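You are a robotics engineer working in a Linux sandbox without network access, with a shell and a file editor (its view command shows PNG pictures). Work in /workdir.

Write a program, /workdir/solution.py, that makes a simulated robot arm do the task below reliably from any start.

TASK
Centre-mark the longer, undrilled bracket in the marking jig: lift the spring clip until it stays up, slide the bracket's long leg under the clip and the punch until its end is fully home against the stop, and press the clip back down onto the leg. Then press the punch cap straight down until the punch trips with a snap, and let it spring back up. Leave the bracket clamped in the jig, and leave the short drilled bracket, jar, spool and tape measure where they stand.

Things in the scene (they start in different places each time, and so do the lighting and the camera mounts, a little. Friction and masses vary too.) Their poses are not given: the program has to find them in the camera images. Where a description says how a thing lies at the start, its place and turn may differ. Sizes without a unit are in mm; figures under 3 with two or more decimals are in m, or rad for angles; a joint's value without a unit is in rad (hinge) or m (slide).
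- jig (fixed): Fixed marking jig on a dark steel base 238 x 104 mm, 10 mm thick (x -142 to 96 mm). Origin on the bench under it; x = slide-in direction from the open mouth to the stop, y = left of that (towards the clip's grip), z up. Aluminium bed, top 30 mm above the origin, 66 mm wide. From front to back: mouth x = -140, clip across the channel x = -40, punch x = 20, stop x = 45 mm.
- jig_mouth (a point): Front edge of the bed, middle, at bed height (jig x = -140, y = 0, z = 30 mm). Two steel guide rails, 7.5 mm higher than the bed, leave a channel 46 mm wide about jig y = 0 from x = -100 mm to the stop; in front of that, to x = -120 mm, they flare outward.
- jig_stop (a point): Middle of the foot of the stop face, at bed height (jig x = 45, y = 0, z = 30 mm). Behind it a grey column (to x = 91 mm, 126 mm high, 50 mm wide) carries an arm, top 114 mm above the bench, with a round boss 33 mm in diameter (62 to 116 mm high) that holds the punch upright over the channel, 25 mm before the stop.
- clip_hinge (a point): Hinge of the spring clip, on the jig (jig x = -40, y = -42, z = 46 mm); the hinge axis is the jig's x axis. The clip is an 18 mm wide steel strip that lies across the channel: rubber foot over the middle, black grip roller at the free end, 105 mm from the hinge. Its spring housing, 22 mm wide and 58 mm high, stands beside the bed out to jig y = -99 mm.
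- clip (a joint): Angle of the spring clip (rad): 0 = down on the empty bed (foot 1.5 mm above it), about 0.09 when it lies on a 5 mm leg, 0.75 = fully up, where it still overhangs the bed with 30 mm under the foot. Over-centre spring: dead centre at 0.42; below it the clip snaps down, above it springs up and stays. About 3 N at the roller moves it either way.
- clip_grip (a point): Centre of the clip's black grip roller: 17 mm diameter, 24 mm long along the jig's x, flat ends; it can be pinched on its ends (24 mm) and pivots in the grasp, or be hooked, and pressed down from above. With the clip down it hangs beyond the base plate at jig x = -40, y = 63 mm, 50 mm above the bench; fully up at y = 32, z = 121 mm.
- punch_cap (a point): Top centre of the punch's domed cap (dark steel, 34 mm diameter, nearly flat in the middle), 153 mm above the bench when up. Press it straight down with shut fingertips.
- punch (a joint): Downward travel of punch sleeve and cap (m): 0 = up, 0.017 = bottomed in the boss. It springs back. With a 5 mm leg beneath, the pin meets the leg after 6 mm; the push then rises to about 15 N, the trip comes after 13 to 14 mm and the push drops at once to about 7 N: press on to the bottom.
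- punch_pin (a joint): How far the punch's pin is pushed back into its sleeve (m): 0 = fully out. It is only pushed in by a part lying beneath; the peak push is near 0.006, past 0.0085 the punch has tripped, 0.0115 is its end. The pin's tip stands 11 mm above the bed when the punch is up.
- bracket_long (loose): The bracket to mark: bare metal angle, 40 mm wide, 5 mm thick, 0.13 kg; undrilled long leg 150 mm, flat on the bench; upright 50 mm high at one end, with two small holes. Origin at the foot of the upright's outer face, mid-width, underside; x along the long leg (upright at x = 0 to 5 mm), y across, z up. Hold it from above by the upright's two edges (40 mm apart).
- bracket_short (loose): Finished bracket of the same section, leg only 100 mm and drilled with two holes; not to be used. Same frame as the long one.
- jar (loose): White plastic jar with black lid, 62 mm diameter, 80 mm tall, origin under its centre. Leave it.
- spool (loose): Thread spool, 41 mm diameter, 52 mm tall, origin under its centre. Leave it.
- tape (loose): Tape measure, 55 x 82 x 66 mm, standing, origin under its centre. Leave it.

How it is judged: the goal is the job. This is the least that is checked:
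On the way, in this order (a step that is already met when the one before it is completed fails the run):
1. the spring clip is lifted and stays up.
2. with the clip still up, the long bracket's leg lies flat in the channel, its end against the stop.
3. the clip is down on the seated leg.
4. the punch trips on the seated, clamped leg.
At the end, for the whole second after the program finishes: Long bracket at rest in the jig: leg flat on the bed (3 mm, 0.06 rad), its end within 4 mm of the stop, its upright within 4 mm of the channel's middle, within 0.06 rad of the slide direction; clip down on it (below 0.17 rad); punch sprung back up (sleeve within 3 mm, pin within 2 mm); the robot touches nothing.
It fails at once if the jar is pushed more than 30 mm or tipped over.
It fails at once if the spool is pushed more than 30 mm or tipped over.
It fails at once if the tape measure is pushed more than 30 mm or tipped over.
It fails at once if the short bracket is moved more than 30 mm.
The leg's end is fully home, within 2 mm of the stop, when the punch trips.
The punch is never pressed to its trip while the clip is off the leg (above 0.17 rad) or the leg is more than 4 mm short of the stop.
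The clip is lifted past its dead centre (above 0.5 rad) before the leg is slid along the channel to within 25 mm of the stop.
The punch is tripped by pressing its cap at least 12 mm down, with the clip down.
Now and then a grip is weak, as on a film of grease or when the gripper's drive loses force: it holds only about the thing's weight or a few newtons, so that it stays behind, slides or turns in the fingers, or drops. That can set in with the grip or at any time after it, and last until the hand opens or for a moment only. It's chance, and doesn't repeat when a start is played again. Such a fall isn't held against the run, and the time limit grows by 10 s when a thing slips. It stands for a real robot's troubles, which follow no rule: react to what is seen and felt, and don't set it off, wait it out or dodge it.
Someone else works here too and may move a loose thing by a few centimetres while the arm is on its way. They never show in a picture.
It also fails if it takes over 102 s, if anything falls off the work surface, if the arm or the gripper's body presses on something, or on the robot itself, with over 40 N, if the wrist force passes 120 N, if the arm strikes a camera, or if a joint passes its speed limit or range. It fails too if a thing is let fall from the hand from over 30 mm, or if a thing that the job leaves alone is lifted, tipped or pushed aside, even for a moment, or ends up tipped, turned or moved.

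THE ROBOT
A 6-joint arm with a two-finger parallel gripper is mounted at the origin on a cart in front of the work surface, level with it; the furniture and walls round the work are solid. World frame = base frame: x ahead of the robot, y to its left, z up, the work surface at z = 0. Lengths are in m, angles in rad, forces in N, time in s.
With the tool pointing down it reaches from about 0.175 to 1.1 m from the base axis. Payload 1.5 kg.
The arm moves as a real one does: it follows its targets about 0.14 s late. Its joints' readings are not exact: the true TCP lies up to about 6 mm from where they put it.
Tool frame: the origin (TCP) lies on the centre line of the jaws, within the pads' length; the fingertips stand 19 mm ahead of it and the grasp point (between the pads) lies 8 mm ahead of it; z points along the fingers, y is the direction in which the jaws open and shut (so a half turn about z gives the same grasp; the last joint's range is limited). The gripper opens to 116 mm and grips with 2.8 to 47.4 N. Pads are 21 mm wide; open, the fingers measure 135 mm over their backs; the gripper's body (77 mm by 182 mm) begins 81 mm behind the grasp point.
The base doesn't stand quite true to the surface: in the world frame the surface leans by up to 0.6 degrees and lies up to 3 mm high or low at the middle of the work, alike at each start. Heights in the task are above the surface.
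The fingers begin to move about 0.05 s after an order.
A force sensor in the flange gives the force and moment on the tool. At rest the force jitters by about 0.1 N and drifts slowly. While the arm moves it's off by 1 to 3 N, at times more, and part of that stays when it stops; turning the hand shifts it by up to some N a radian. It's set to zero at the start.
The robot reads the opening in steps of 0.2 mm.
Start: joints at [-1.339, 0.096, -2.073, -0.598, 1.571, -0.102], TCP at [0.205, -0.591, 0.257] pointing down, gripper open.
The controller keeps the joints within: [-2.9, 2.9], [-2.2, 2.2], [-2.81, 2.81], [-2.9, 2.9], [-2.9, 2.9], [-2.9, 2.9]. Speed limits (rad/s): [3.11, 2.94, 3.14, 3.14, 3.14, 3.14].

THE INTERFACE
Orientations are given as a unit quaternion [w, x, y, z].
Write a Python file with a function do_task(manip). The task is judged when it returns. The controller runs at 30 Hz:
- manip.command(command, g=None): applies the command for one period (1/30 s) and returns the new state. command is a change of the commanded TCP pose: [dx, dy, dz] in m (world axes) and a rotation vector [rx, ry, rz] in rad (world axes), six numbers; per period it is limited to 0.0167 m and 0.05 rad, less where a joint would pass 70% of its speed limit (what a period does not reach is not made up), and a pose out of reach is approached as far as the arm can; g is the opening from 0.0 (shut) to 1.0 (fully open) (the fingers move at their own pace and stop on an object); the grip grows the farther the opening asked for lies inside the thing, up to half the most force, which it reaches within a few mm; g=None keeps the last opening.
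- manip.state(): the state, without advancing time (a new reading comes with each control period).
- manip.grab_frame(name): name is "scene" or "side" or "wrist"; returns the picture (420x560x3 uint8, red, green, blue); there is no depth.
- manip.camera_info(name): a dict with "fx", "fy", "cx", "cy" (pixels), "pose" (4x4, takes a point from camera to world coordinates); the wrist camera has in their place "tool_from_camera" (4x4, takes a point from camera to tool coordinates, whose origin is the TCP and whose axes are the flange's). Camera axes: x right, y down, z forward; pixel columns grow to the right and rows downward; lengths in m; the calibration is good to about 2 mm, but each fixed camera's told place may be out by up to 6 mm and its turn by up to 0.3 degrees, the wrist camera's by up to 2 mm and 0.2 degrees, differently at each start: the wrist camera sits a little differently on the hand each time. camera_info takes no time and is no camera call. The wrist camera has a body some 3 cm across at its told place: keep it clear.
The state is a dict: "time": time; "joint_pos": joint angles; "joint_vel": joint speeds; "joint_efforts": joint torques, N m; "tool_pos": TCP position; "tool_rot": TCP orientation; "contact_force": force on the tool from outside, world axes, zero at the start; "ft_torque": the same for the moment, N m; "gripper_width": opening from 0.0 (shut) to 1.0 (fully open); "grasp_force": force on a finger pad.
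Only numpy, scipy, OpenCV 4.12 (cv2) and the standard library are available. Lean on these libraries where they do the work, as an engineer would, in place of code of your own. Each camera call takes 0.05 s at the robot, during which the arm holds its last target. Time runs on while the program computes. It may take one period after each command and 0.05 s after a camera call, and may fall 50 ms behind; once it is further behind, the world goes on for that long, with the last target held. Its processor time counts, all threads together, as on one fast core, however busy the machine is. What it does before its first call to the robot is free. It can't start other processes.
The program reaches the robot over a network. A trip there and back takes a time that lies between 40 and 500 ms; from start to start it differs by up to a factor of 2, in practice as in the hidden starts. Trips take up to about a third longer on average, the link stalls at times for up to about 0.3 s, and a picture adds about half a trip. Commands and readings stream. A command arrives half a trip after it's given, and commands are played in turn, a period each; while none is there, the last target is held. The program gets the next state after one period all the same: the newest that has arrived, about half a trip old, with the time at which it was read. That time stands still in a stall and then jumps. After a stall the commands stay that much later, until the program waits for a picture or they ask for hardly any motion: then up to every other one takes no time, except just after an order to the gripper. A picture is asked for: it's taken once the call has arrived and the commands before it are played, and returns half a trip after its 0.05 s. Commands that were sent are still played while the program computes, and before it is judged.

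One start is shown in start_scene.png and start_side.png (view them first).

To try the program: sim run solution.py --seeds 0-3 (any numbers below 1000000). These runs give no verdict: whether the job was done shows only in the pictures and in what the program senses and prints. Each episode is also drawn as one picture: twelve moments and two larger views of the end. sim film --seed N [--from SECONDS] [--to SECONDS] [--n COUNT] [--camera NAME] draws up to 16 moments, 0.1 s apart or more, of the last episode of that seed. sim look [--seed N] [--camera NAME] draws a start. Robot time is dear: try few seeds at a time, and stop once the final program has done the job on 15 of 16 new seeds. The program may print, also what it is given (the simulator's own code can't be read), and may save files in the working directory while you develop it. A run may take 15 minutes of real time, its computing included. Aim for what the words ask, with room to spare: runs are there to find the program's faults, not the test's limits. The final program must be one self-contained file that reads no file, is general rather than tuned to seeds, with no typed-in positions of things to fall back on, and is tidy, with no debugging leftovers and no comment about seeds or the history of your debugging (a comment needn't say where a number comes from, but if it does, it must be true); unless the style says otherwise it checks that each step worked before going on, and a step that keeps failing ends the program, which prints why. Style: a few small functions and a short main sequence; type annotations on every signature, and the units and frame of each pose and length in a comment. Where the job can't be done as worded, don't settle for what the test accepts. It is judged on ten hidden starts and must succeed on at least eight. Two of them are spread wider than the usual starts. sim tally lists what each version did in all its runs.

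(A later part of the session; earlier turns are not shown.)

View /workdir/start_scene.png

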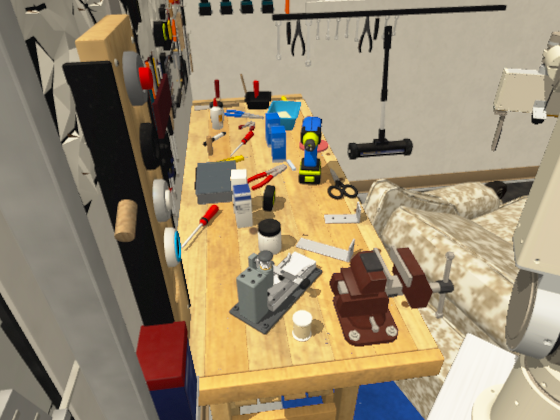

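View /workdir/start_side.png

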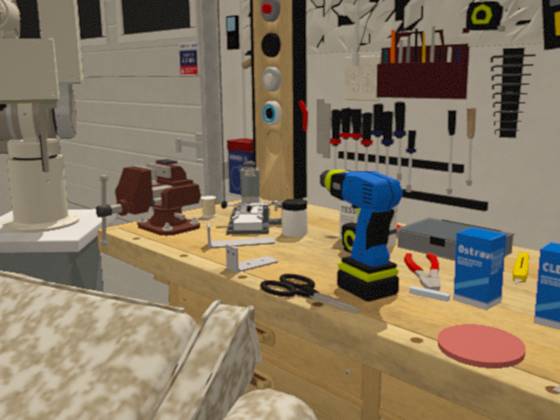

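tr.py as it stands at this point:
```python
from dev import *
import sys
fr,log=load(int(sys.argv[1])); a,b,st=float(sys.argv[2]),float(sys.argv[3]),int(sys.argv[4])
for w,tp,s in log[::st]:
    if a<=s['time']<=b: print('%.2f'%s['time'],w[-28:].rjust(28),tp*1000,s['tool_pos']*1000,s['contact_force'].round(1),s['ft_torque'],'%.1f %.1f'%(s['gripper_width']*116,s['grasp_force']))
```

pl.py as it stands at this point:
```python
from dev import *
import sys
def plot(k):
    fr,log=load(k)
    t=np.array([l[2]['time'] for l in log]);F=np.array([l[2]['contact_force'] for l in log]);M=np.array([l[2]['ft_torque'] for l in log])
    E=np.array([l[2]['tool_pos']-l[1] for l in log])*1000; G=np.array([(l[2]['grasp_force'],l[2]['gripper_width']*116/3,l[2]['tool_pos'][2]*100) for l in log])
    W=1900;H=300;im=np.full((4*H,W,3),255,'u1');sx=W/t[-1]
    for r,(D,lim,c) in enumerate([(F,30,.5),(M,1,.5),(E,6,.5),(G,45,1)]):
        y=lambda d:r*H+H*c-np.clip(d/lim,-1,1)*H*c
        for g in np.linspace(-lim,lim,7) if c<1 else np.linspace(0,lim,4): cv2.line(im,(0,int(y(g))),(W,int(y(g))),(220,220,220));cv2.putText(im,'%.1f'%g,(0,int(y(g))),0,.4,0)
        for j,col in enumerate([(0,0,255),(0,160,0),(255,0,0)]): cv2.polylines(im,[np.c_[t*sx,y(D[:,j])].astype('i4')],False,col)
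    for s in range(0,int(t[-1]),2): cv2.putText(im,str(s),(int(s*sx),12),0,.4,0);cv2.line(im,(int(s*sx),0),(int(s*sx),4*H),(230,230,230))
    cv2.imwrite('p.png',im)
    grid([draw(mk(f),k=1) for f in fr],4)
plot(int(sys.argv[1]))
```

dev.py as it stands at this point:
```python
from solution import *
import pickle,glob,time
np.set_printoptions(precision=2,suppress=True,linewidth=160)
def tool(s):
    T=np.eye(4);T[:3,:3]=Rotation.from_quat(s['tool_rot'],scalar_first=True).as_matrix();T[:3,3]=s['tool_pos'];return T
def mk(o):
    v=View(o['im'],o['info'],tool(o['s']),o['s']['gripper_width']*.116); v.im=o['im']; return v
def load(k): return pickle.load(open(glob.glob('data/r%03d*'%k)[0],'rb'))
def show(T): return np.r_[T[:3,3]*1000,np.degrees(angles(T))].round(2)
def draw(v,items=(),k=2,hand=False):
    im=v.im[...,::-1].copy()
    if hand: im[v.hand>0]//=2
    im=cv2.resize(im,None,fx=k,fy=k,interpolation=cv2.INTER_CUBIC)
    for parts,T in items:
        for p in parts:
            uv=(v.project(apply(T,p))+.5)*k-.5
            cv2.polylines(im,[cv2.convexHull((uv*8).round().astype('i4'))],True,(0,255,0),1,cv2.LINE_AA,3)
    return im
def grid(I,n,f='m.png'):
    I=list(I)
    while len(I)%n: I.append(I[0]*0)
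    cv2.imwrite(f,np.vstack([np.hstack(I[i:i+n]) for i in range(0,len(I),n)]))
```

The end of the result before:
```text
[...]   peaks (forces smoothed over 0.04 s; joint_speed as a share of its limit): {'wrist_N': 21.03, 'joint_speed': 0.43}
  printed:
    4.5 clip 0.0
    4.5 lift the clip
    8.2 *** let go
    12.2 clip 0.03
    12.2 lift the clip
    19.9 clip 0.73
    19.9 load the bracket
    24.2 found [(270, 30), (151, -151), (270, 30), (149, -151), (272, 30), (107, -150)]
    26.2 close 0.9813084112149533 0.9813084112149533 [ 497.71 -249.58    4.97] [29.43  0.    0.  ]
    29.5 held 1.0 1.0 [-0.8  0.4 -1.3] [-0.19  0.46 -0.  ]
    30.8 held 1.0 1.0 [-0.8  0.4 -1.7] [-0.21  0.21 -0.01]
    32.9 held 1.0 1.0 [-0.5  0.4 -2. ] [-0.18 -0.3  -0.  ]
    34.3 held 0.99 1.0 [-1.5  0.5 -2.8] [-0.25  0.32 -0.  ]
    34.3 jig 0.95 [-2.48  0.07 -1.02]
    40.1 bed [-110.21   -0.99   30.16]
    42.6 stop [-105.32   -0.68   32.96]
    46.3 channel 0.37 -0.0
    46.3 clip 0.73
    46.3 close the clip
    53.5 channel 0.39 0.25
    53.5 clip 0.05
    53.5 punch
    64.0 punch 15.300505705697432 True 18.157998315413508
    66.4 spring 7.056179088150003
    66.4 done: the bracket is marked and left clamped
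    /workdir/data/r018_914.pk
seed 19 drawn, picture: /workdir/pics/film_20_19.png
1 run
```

```bash
cd /workdir; python3 tr.py 17 61.5 65.5 3; python3 pl.py 17; cat > t13.py <<'E'
from dev import *
import sys
for k in map(int,sys.argv[1:]):
    fr,log=load(k);V=[mk(f) for f in fr]
    J=max([fit_jig(V[0],g) for g in guesses(V[0],JIG[0],1)],key=lambda f:f.support+V[0].mean(V[0].tint<METAL,apply(f.pose,HOUSING))).pose
    J=levelled(fit_jig(V[2],J).pose)
    n=[i for i,f in enumerate(fr) if 'sight' in f['who']][-1];v=V[n]
    h=fit(v,BRACKET,v.tool@np.linalg.inv(GRASP),IN_HAND,placed(J,JIG),(6,3,2)).pose;J2=levelled(fit_jig(v,J,NEARBY,placed(h,BRACKET)).pose);held=relative(v.tool,h)
    print(k,show(relative(J,J2)))
    L=[l for l in log if l[2]['time']>fr[n]['s']['time']][:165]
    for l in L[::9]:
        B=relative(J2,tool(l[2])@held);print('%.1f'%l[2]['time'],show(B@pose(LEG)),show(B)[:3],l[2]['contact_force']-L[0][2]['contact_force'])
E
python3 t13.py 17 18 15
```

View /workdir/m.png

```text
61.58 _in_channel/move/follow/step [ 551.04 -164.68  117.43] [ 549.72 -175.45  122.95] [ 2.9 -3.8 -0.5] [ 0.3  -0.01  0.16] 39.7 23.7
61.67 _in_channel/move/follow/step [ 551.4  -162.25  116.33] [ 550.31 -171.15  120.98] [ 3.  -3.4 -1.1] [0.3  0.01 0.15] 39.7 23.7
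61.77 _in_channel/move/follow/step [ 551.61 -160.85  115.7 ] [ 550.84 -167.41  119.27] [ 3.1 -3.6 -1.2] [ 0.28 -0.    0.17] 39.7 23.7
61.87 _in_channel/move/follow/step [ 551.65 -160.59  115.46] [ 551.22 -164.65  118.01] [ 3.2 -3.4 -0.7] [0.28 0.   0.18] 39.7 23.7
61.98 _in_channel/move/follow/step [ 551.61 -160.93  113.89] [ 551.54 -162.37  116.97] [ 2.9 -3.9 -0.7] [0.28 0.01 0.15] 39.7 23.7
62.08 _in_channel/move/follow/step [ 551.55 -161.55  110.75] [ 551.72 -161.31  116.47] [ 3.4 -3.2 -0.7] [0.27 0.   0.16] 39.7 23.7
62.17 _in_channel/move/follow/step [ 551.47 -162.29  106.38] [ 552.   -159.9   115.53] [ 3.1 -3.6 -0.4] [0.23 0.01 0.16] 39.7 23.7
62.27 _in_channel/move/follow/step [ 551.4  -162.99  101.12] [ 552.21 -158.01  113.36] [ 2.8 -3.7 -0.6] [0.26 0.01 0.17] 39.7 23.7
62.38 _in_channel/move/follow/step [ 551.35 -163.53   95.37] [ 551.28 -158.55  108.92] [ 3.2 -3.1 -1.2] [0.22 0.02 0.15] 39.7 23.7
62.46 _in_channel/move/follow/step [ 551.31 -163.85   89.53] [ 550.11 -159.79  104.46] [ 3.8 -3.1 -0.7] [0.17 0.01 0.15] 39.7 23.7
62.58 _in_channel/move/follow/step [ 551.3  -163.94   84.02] [ 548.56 -160.66   97.36] [ 5.1 -3.6 -0.5] [-0.02 -0.6  -0.08] 39.7 23.7
62.67 _in_channel/move/follow/step [ 551.31 -163.87   79.31] [ 547.83 -161.04   91.37] [ 9.1 -4.8 -0.2] [-0.26 -1.45 -0.26] 39.7 23.7
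62.77 _in_channel/move/follow/step [ 551.33 -163.72   75.85] [ 548.03 -161.46   86.48] [ 8.4 -4.4 -0.1] [-0.17 -1.27 -0.13] 39.7 23.7
62.86 _in_channel/move/follow/step [ 551.34 -163.62   74.1 ] [ 548.04 -161.64   81.71] [ 7.6 -4.7 -0.3] [-0.2  -1.16 -0.09] 39.7 23.7
62.96 move/follow/move/follow/step [ 551.01 -163.33   74.4 ] [ 548.48 -162.14   77.84] [-0.9 -1.2 23.9] [0.08 0.67 0.09] 39.7 23.7
63.08 move/follow/move/follow/step [ 548.44 -161.98   77.6 ] [ 551.84 -163.8    77.75] [-1.4 -1.  27.3] [0.27 0.92 0.14] 39.7 23.7
63.17 oad_bracket/settle/hold/step [ 548.1  -161.8    78.02] [ 552.78 -164.32   77.76] [-0.5 -0.9 25.9] [0.3  0.74 0.13] 39.7 23.7
63.26 oad_bracket/settle/hold/step [ 548.1  -161.8    78.02] [ 552.56 -164.86   77.79] [ 4.4  1.8 22.1] [ 0.88 -0.41  0.14] 39.7 23.7
63.38 oad_bracket/settle/hold/step [ 548.1  -161.8    78.02] [ 551.23 -165.88   77.93] [ 4.9 -2.1  7. ] [-0.06 -0.48  0.15] 39.7 23.7
63.48 da>/load_bracket/settle/step [ 548.1  -161.8    78.02] [ 550.62 -165.78   77.94] [ 4.6 -2.6  7.2] [-0.06 -0.45  0.16] 39.7 23.7
63.57 et/put_down/move/follow/step [ 548.16 -161.96   77.52] [ 550.44 -165.83   77.95] [ 4.5 -2.3  7.2] [ 0.   -0.45  0.15] 39.7 23.7
63.67 et/put_down/move/follow/step [ 548.68 -163.25   72.98] [ 550.41 -165.86   77.95] [ 4.3 -2.2  7.8] [ 0.06 -0.42  0.15] 39.7 23.7
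63.77 et/put_down/settle/hold/step [ 548.89 -163.72   71.21] [ 550.42 -165.83   77.95] [ 3.6 -2.8  8.1] [-0.09 -0.21  0.15] 39.7 23.7
63.85 et/put_down/settle/hold/step [ 548.89 -163.72   71.21] [ 551.18 -164.44   77.87] [ 2.3 -4.2 14.8] [-0.59  0.14  0.11] 39.7 23.7
63.98 et/put_down/settle/hold/step [ 548.89 -163.72   71.21] [ 552.47 -165.6    77.6 ] [-3.6 -2.6 41.9] [-0.06  1.54  0.17] 39.7 23.7
64.08 bracket/put_down/settle/step [ 548.89 -163.72   71.21] [ 553.06 -166.08   77.62] [-3.5 -2.4 40.6] [0.02 1.57 0.15] 39.7 23.7
64.16 d_bracket/put_down/jaws/step [ 548.89 -163.72   71.21] [ 553.15 -166.12   77.58] [-5.3 -2.4 42.3] [-0.    1.91  0.16] 39.7 23.7
64.26 d_bracket/put_down/jaws/step [ 548.89 -163.72   71.21] [ 553.18 -166.08   77.58] [-3.1 -4.  37.5] [-0.26  1.41  0.14] 39.7 23.7
64.31 d_bracket/put_down/jaws/step [ 548.89 -163.72   71.21] [ 553.2  -166.01   77.57] [-4.1 -3.6 40.4] [-0.18  1.66  0.14] 39.7 23.7
64.31 d_bracket/put_down/jaws/step [ 548.89 -163.72   71.21] [ 553.2  -166.01   77.57] [-4.1 -3.6 40.4] [-0.18  1.66  0.14] 39.7 23.7
64.57 nspect/rise/move/follow/step [ 548.89 -163.72   74.08] [ 550.31 -164.07   72.44] [ 3.  -2.9 -0.2] [0.02 0.01 0.15] 55.6 0.0
64.62 nspect/rise/move/follow/step [ 548.89 -163.72   87.38] [ 550.32 -164.07   72.44] [ 2.9 -2.9  0.3] [0.03 0.02 0.14] 55.9 0.0
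64.78 nspect/rise/move/follow/step [ 548.89 -163.72  108.18] [ 549.88 -163.88   72.14] [ 3.  -2.6 -0.1] [ 0.01 -0.01  0.14] 56.1 0.0
64.86 nspect/rise/move/follow/step [ 548.89 -163.72  132.71] [ 548.96 -163.78   71.53] [ 3.5 -2.9  0.4] [0.01 0.01 0.15] 56.1 0.0
64.97 nspect/rise/move/follow/step [ 548.89 -163.72  157.25] [ 546.93 -163.36   71.66] [ 3.3 -2.6 -1.1] [ 0.02 -0.02  0.15] 56.1 0.0
65.07 nspect/rise/move/follow/step [ 548.89 -163.72  178.04] [ 545.73 -162.97   80.72] [ 2.5 -3.1 -0.3] [ 0.03 -0.02  0.14] 56.1 0.0
65.16 nspect/rise/move/follow/step [ 548.89 -163.72  191.35] [ 544.45 -162.41   97.08] [ 3.2 -1.1  0.2] [ 0.01 -0.09  0.14] 56.1 0.1
65.25    mark_bracket/inspect/step [ 548.89 -163.72  194.21] [ 542.44 -161.57  116.64] [ 2.1 -2.4 -0.4] [ 0.02 -0.01  0.14] 56.1 0.0
65.38 ket/inspect/move/follow/step [ 548.01 -162.98  194.42] [ 542.96 -161.79  146.98] [ 3.  -2.7  0.7] [ 0.03 -0.02  0.14] 56.1 0.0
65.47 ket/inspect/move/follow/step [ 545.49 -160.87  195.01] [ 544.09 -162.27  168.75] [ 3.2 -2.9  0.4] [ 0.02 -0.04  0.13] 56.1 0.0
17 [-1.31 -2.45 -1.2  -0.08  0.    0.  ]
60.3 [-63.56   2.44  47.2    0.17  22.49  -0.02] [-202.15    2.02  104.58] [0. 0. 0.]
60.6 [-63.67   2.57  46.41   0.13  22.51   0.04] [-202.24    2.26  103.83] [-0.15 -0.04  0.1 ]
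60.9 [-55.35   1.69  44.68   0.09  21.94  -0.09] [-194.49    1.47  100.72] [-0.83 -0.04  0.25]
61.2 [-40.45   0.9   41.35   0.05  20.8   -0.12] [-180.67    0.77   94.63] [-0.3   0.   -0.34]
61.5 [-23.3    0.58  37.16   0.02  19.48  -0.02] [-164.71    0.53   87.19] [-0.08  0.29 -0.32]
61.8 [-8.98  0.01 33.81 -0.03 18.39 -0.01] [-151.32    0.1    81.13] [-0.3  -0.03 -0.82]
62.1 [-2.86 -0.25 32.51 -0.04 17.85 -0.01] [-145.64   -0.14   78.49] [-0.11 -0.1  -0.06]
62.4 [ 3.42  1.61 31.16  0.25 14.68  0.23] [-141.68    0.99   69.19] [ 0.31  0.45 -0.14]
62.7 [ 8.39  3.91 28.95 -0.04  8.06  0.43] [-140.13    4.01   49.99] [ 5.35 -1.22  0.55]
63.0 [11.53  2.27 29.62  0.01  3.08  0.13] [-138.25    2.25   37.68] [-5.33  2.71 29.38]
63.3 [ 9.18 -1.34 31.07 -0.18  2.54 -0.15] [-140.67   -0.87   37.72] [-0.15  2.11 12.14]
63.6 [ 8.34  0.17 29.29 -0.24  3.28  0.1 ] [-141.42    0.8    37.87] [1.3  1.56 8.01]
63.9 [10.43 -0.15 31.71  0.11  2.24 -0.24] [-139.45   -0.43   37.58] [-5.1  -0.78 31.76]
64.2 [ 9.91 -2.06 34.28  0.21  1.19 -0.84] [-140.06   -2.6    37.39] [-8.54  1.17 43.47]
64.5 [11.93  1.42 30.43  0.23  0.77 -0.15] [-138.06    0.82   32.44] [-0.68  0.72  0.56]
64.8 [12.14  2.16 29.9   0.25  0.74 -0.07] [-137.84    1.5    31.84] [-0.04  1.05  1.06]
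65.1 [12.9   7.1  46.1   0.18  0.48  0.78] [-137.09    6.62   47.35] [-0.22  1.6   0.98]
65.4 [ 13.53   9.09 113.27   0.18   0.48   0.75] [-136.47    8.61  114.53] [0.13 0.72 1.89]
65.7 [ 12.6    5.59 148.63  -0.02   0.63   0.29] [-137.39    5.65  150.28] [-0.18  0.95  0.58]
18 [-2.01 -0.13 -0.5  -0.16  0.    0.  ]
34.4 [-64.32  -0.6   47.32  -0.17  21.98  -0.12] [-203.41   -0.19  103.47] [0. 0. 0.]
34.7 [-64.41  -0.67  47.28  -0.21  22.    -0.12] [-203.48   -0.17  103.48] [ 0.15 -0.    0.31]
35.0 [-57.9   -0.34  45.5   -0.16  21.55  -0.  ] [-197.42    0.06  100.59] [ 0.27 -0.15  0.18]
35.2 [-44.01   0.51  42.11  -0.06  20.53   0.13] [-184.48    0.65   94.72] [-0.76  0.52  0.05]
35.6 [-26.77  -0.11  38.75  -0.04  19.26   0.02] [-168.37    0.     88.22] [ 0.18 -0.21 -0.07]
35.9 [-13.07  -0.38  36.05  -0.06  18.21  -0.02] [-155.56   -0.22   82.93] [0.06 0.05 0.27]
36.2 [-3.69 -0.27 33.96 -0.03 17.53 -0.  ] [-146.73   -0.2    79.13] [-0.13 -0.19 -0.01]
36.5 [ 3.89 -3.18 36.9   0.21 15.49 -0.39] [-140.66   -3.71   76.96] [-1.94  0.82  0.48]
36.8 [ 6.41 -2.78 34.92  0.02  9.53 -0.25] [-141.52   -2.83   59.74] [-1.66  0.4   0.69]
37.0 [10.49 -2.65 33.84 -0.01  3.96 -0.2 ] [-139.15   -2.63   44.2 ] [-1.47  0.52  0.88]
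37.4 [12.43 -1.22 32.51 -0.09  1.03 -0.06] [-137.54   -0.99   35.2 ] [ 0.25  0.28 -0.27]
37.7 [18.56  0.16 31.48 -0.25  0.93  0.05] [-131.42    0.81   33.92] [ 0.09 -0.51 -0.29]
38.0 [33.15  0.5  31.85 -0.03  0.9  -0.1 ] [-116.83    0.58   34.22] [-0.46 -0.34 -0.17]
38.3 [39.61 -0.28 32.29 -0.01  0.91 -0.05] [-110.37   -0.24   34.68] [-0.39 -0.36 -0.32]
38.5 [39.72 -0.38 32.27 -0.05  0.92 -0.02] [-110.26   -0.26   34.67] [-0.22 -0.16 -0.51]
38.9 [39.71 -0.35 32.06 -0.05  0.92  0.  ] [-110.27   -0.22   34.47] [-0.57 -0.14 -0.11]
39.1 [39.58  0.49 30.06 -0.05  0.95  0.19] [-110.4     0.61   32.55] [-0.05 -0.38 -0.11]
39.4 [39.66 -0.01 29.39 -0.05  0.93  0.09] [-110.32    0.11   31.84] [-0.38 -0.62  0.15]
39.7 [39.72 -0.43 28.55 -0.05  0.92  0.  ] [-110.26   -0.3    30.96] [-0.42 -0.18  0.56]
15 [ 1.08  0.39 -2.85 -0.05  0.    0.  ]
45.2 [-65.43  -1.07  50.46  -0.17  21.74  -0.09] [-204.77   -0.64  106.02] [0. 0. 0.]
45.5 [-65.35  -1.    49.81  -0.23  21.74  -0.05] [-204.68   -0.45  105.37] [ 0.21 -0.28 -0.32]
45.8 [-55.99  -1.31  47.84  -0.18  21.08  -0.08] [-195.95   -0.87  101.8 ] [-0.11 -0.56  0.04]
46.1 [-41.44  -0.31  43.79  -0.11  20.02   0.02] [-182.38   -0.05   95.14] [ 0.07 -0.51  0.44]
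46.4 [-23.5   -0.48  39.55  -0.1   18.71  -0.02] [-165.57   -0.23   87.68] [ 0.59 -0.53 -0.22]
46.7 [-9.99 -0.25 36.13 -0.08 17.73 -0.  ] [-152.87   -0.04   81.81] [-0.42 -0.74 -0.23]
47.0 [-2.73 -0.05 34.29 -0.07 17.18  0.01] [-146.03    0.13   78.6 ] [-0.05 -0.32 -0.37]
47.1 [ 0.53 -0.54 34.71 -0.01 16.53 -0.1 ] [-143.27   -0.52   77.4 ] [ 0.04  0.31 -0.38]
47.6 [ 2.86 -0.68 34.62 -0.01 12.44 -0.09] [-143.61   -0.65   66.94] [-0.35  0.4  -0.25]
47.9 [ 7.   -0.32 33.31 -0.1   6.34 -0.01] [-142.08   -0.07   49.89] [-0.34 -0.55 -0.29]
48.2 [10.49 -0.31 32.51 -0.15  1.48  0.02] [-139.46    0.08   36.37] [-0.04  0.09  0.21]
48.5 [12.73 -0.86 32.91 -0.29  0.7  -0.02] [-137.25   -0.11   34.73] [-0.5  -0.63 -0.61]
48.8 [26.93 -0.91 32.98 -0.15  0.67 -0.04] [-123.06   -0.53   34.73] [-0.   -0.11 -0.8 ]
49.1 [38.35  0.08 32.54 -0.05  0.66  0.01] [-111.64    0.21   34.26] [ 0.11  0.34 -0.32]
49.4 [39.68  0.   32.53 -0.09  0.66  0.01] [-110.31    0.24   34.25] [ 0.22 -0.24 -0.29]
49.7 [39.69 -0.02 32.53 -0.1   0.66  0.01] [-110.3     0.23   34.25] [-0.1  -0.01 -0.33]
50.0 [39.66 -0.27 32.1  -0.1   0.66 -0.04] [-110.33   -0.01   33.83] [-0.08  0.15  0.02]
50.3 [39.68 -0.15 30.34 -0.1   0.66 -0.  ] [-110.31    0.11   32.06] [-0.13 -0.55  0.46]
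50.6 [39.66 -0.46 29.39 -0.1   0.66 -0.07] [-110.33   -0.21   31.11] [-1.01  0.02  4.53]
```

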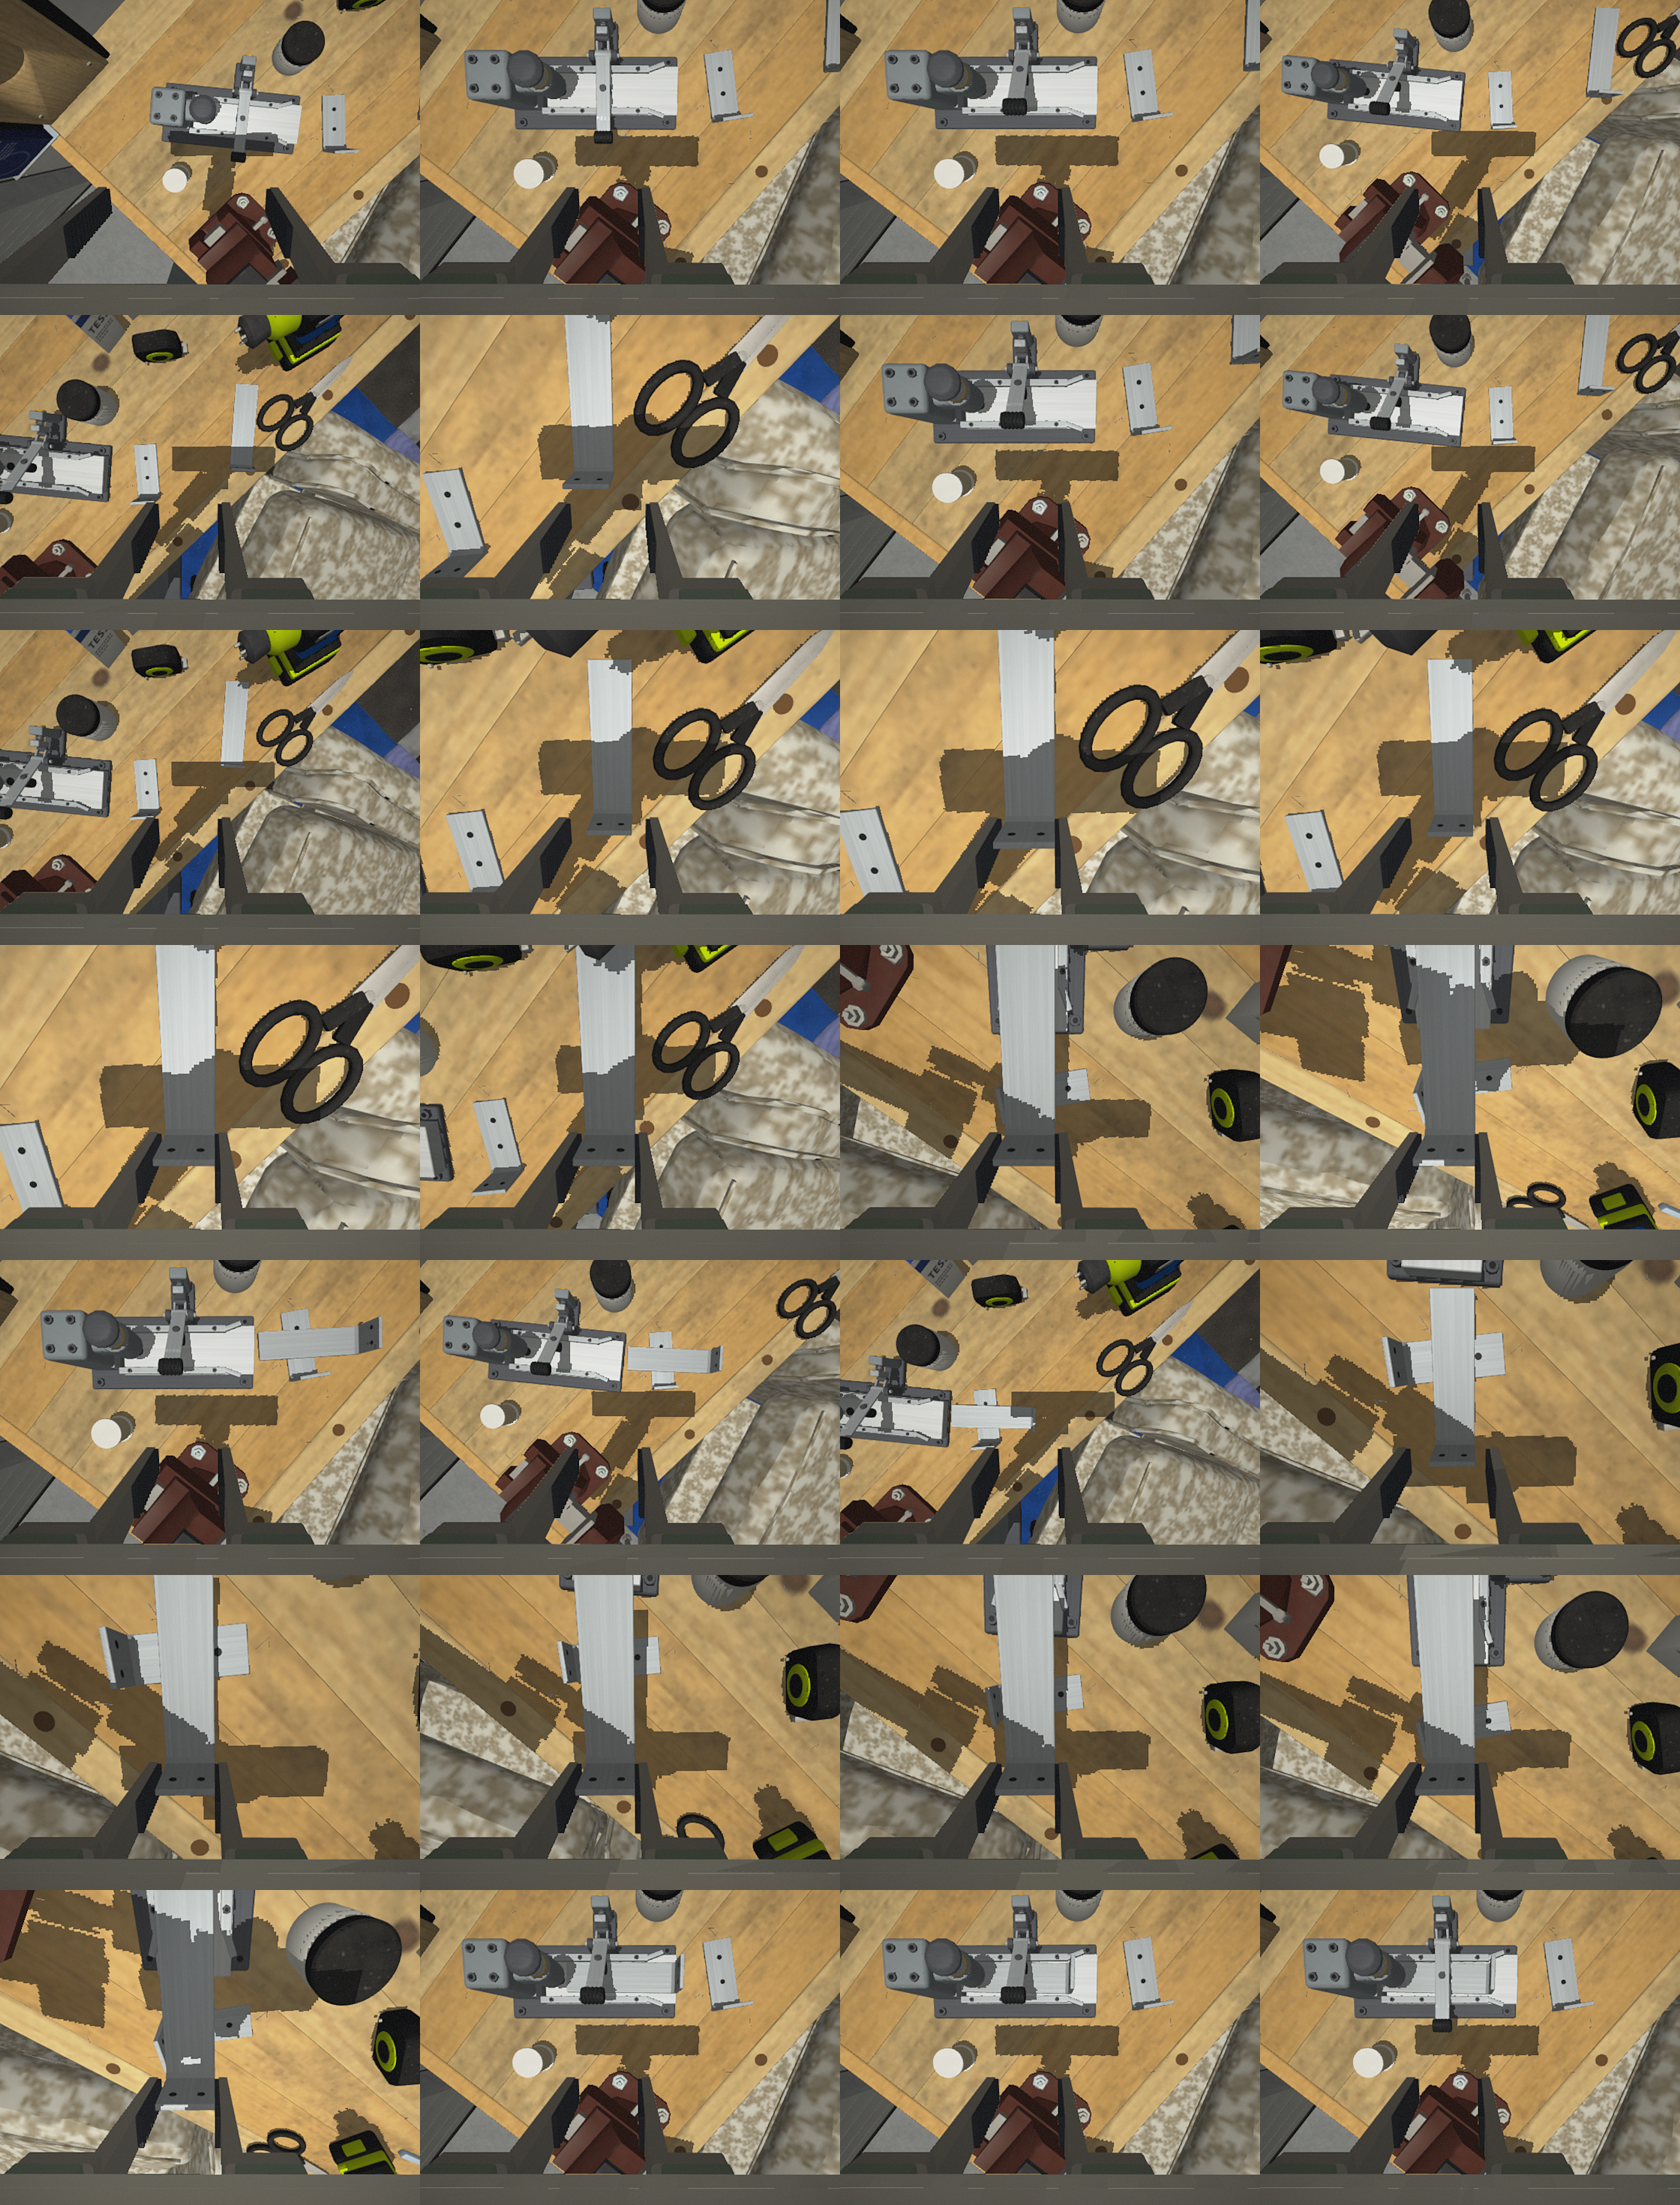

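```bash
cd /workdir; python3 -c "
from dev import *
I=[]
for k,i in [(13,5),(13,8),(13,9),(13,10),(13,11),(13,6),(17,8),(17,9),(17,13)]:
    fr,l=load(k); v=mk(fr[i]); print(k,i,fr[i]['who'][-30:],show(v.camera)); im=draw(v,k=1); im=(255*(im/255)**.6).astype('u1'); I.append(cv2.resize(im,None,fx=1.25,fy=1.25))
grid(I,3)"
```

View /workdir/m.png

```text
13 5 da>/load_bracket/approach/look [ 437.77 -152.98  257.6   129.08    0.09  165.12]
13 8 ket/<lambda>/load_bracket/look [ 557.96 -369.22  472.35  -89.98    0.05  174.91]
13 9 da>/load_bracket/approach/look [ 491.9  -160.31  258.46  -51.04   -0.09  165.21]
13 10 lambda>/load_bracket/lift/look [ 478.66 -168.97  221.11  -50.98   -0.05  165.15]
13 11 lambda>/load_bracket/lift/look [ 477.99 -168.5   310.9   -50.98    0.16  165.09]
13 6 mark_bracket/inspect/look [ 563.52 -106.86  393.4  -111.      0.06  174.83]
17 8 ket/<lambda>/load_bracket/look [ 587.63 -359.38  472.16  -90.      0.09  174.85]
17 9 da>/load_bracket/approach/look [ 680.7  -417.33  262.85  -93.8     0.01  165.24]
17 13 lambda>/load_bracket/lift/look [ 665.39 -414.9   310.76  -93.34    0.08  165.11]
```

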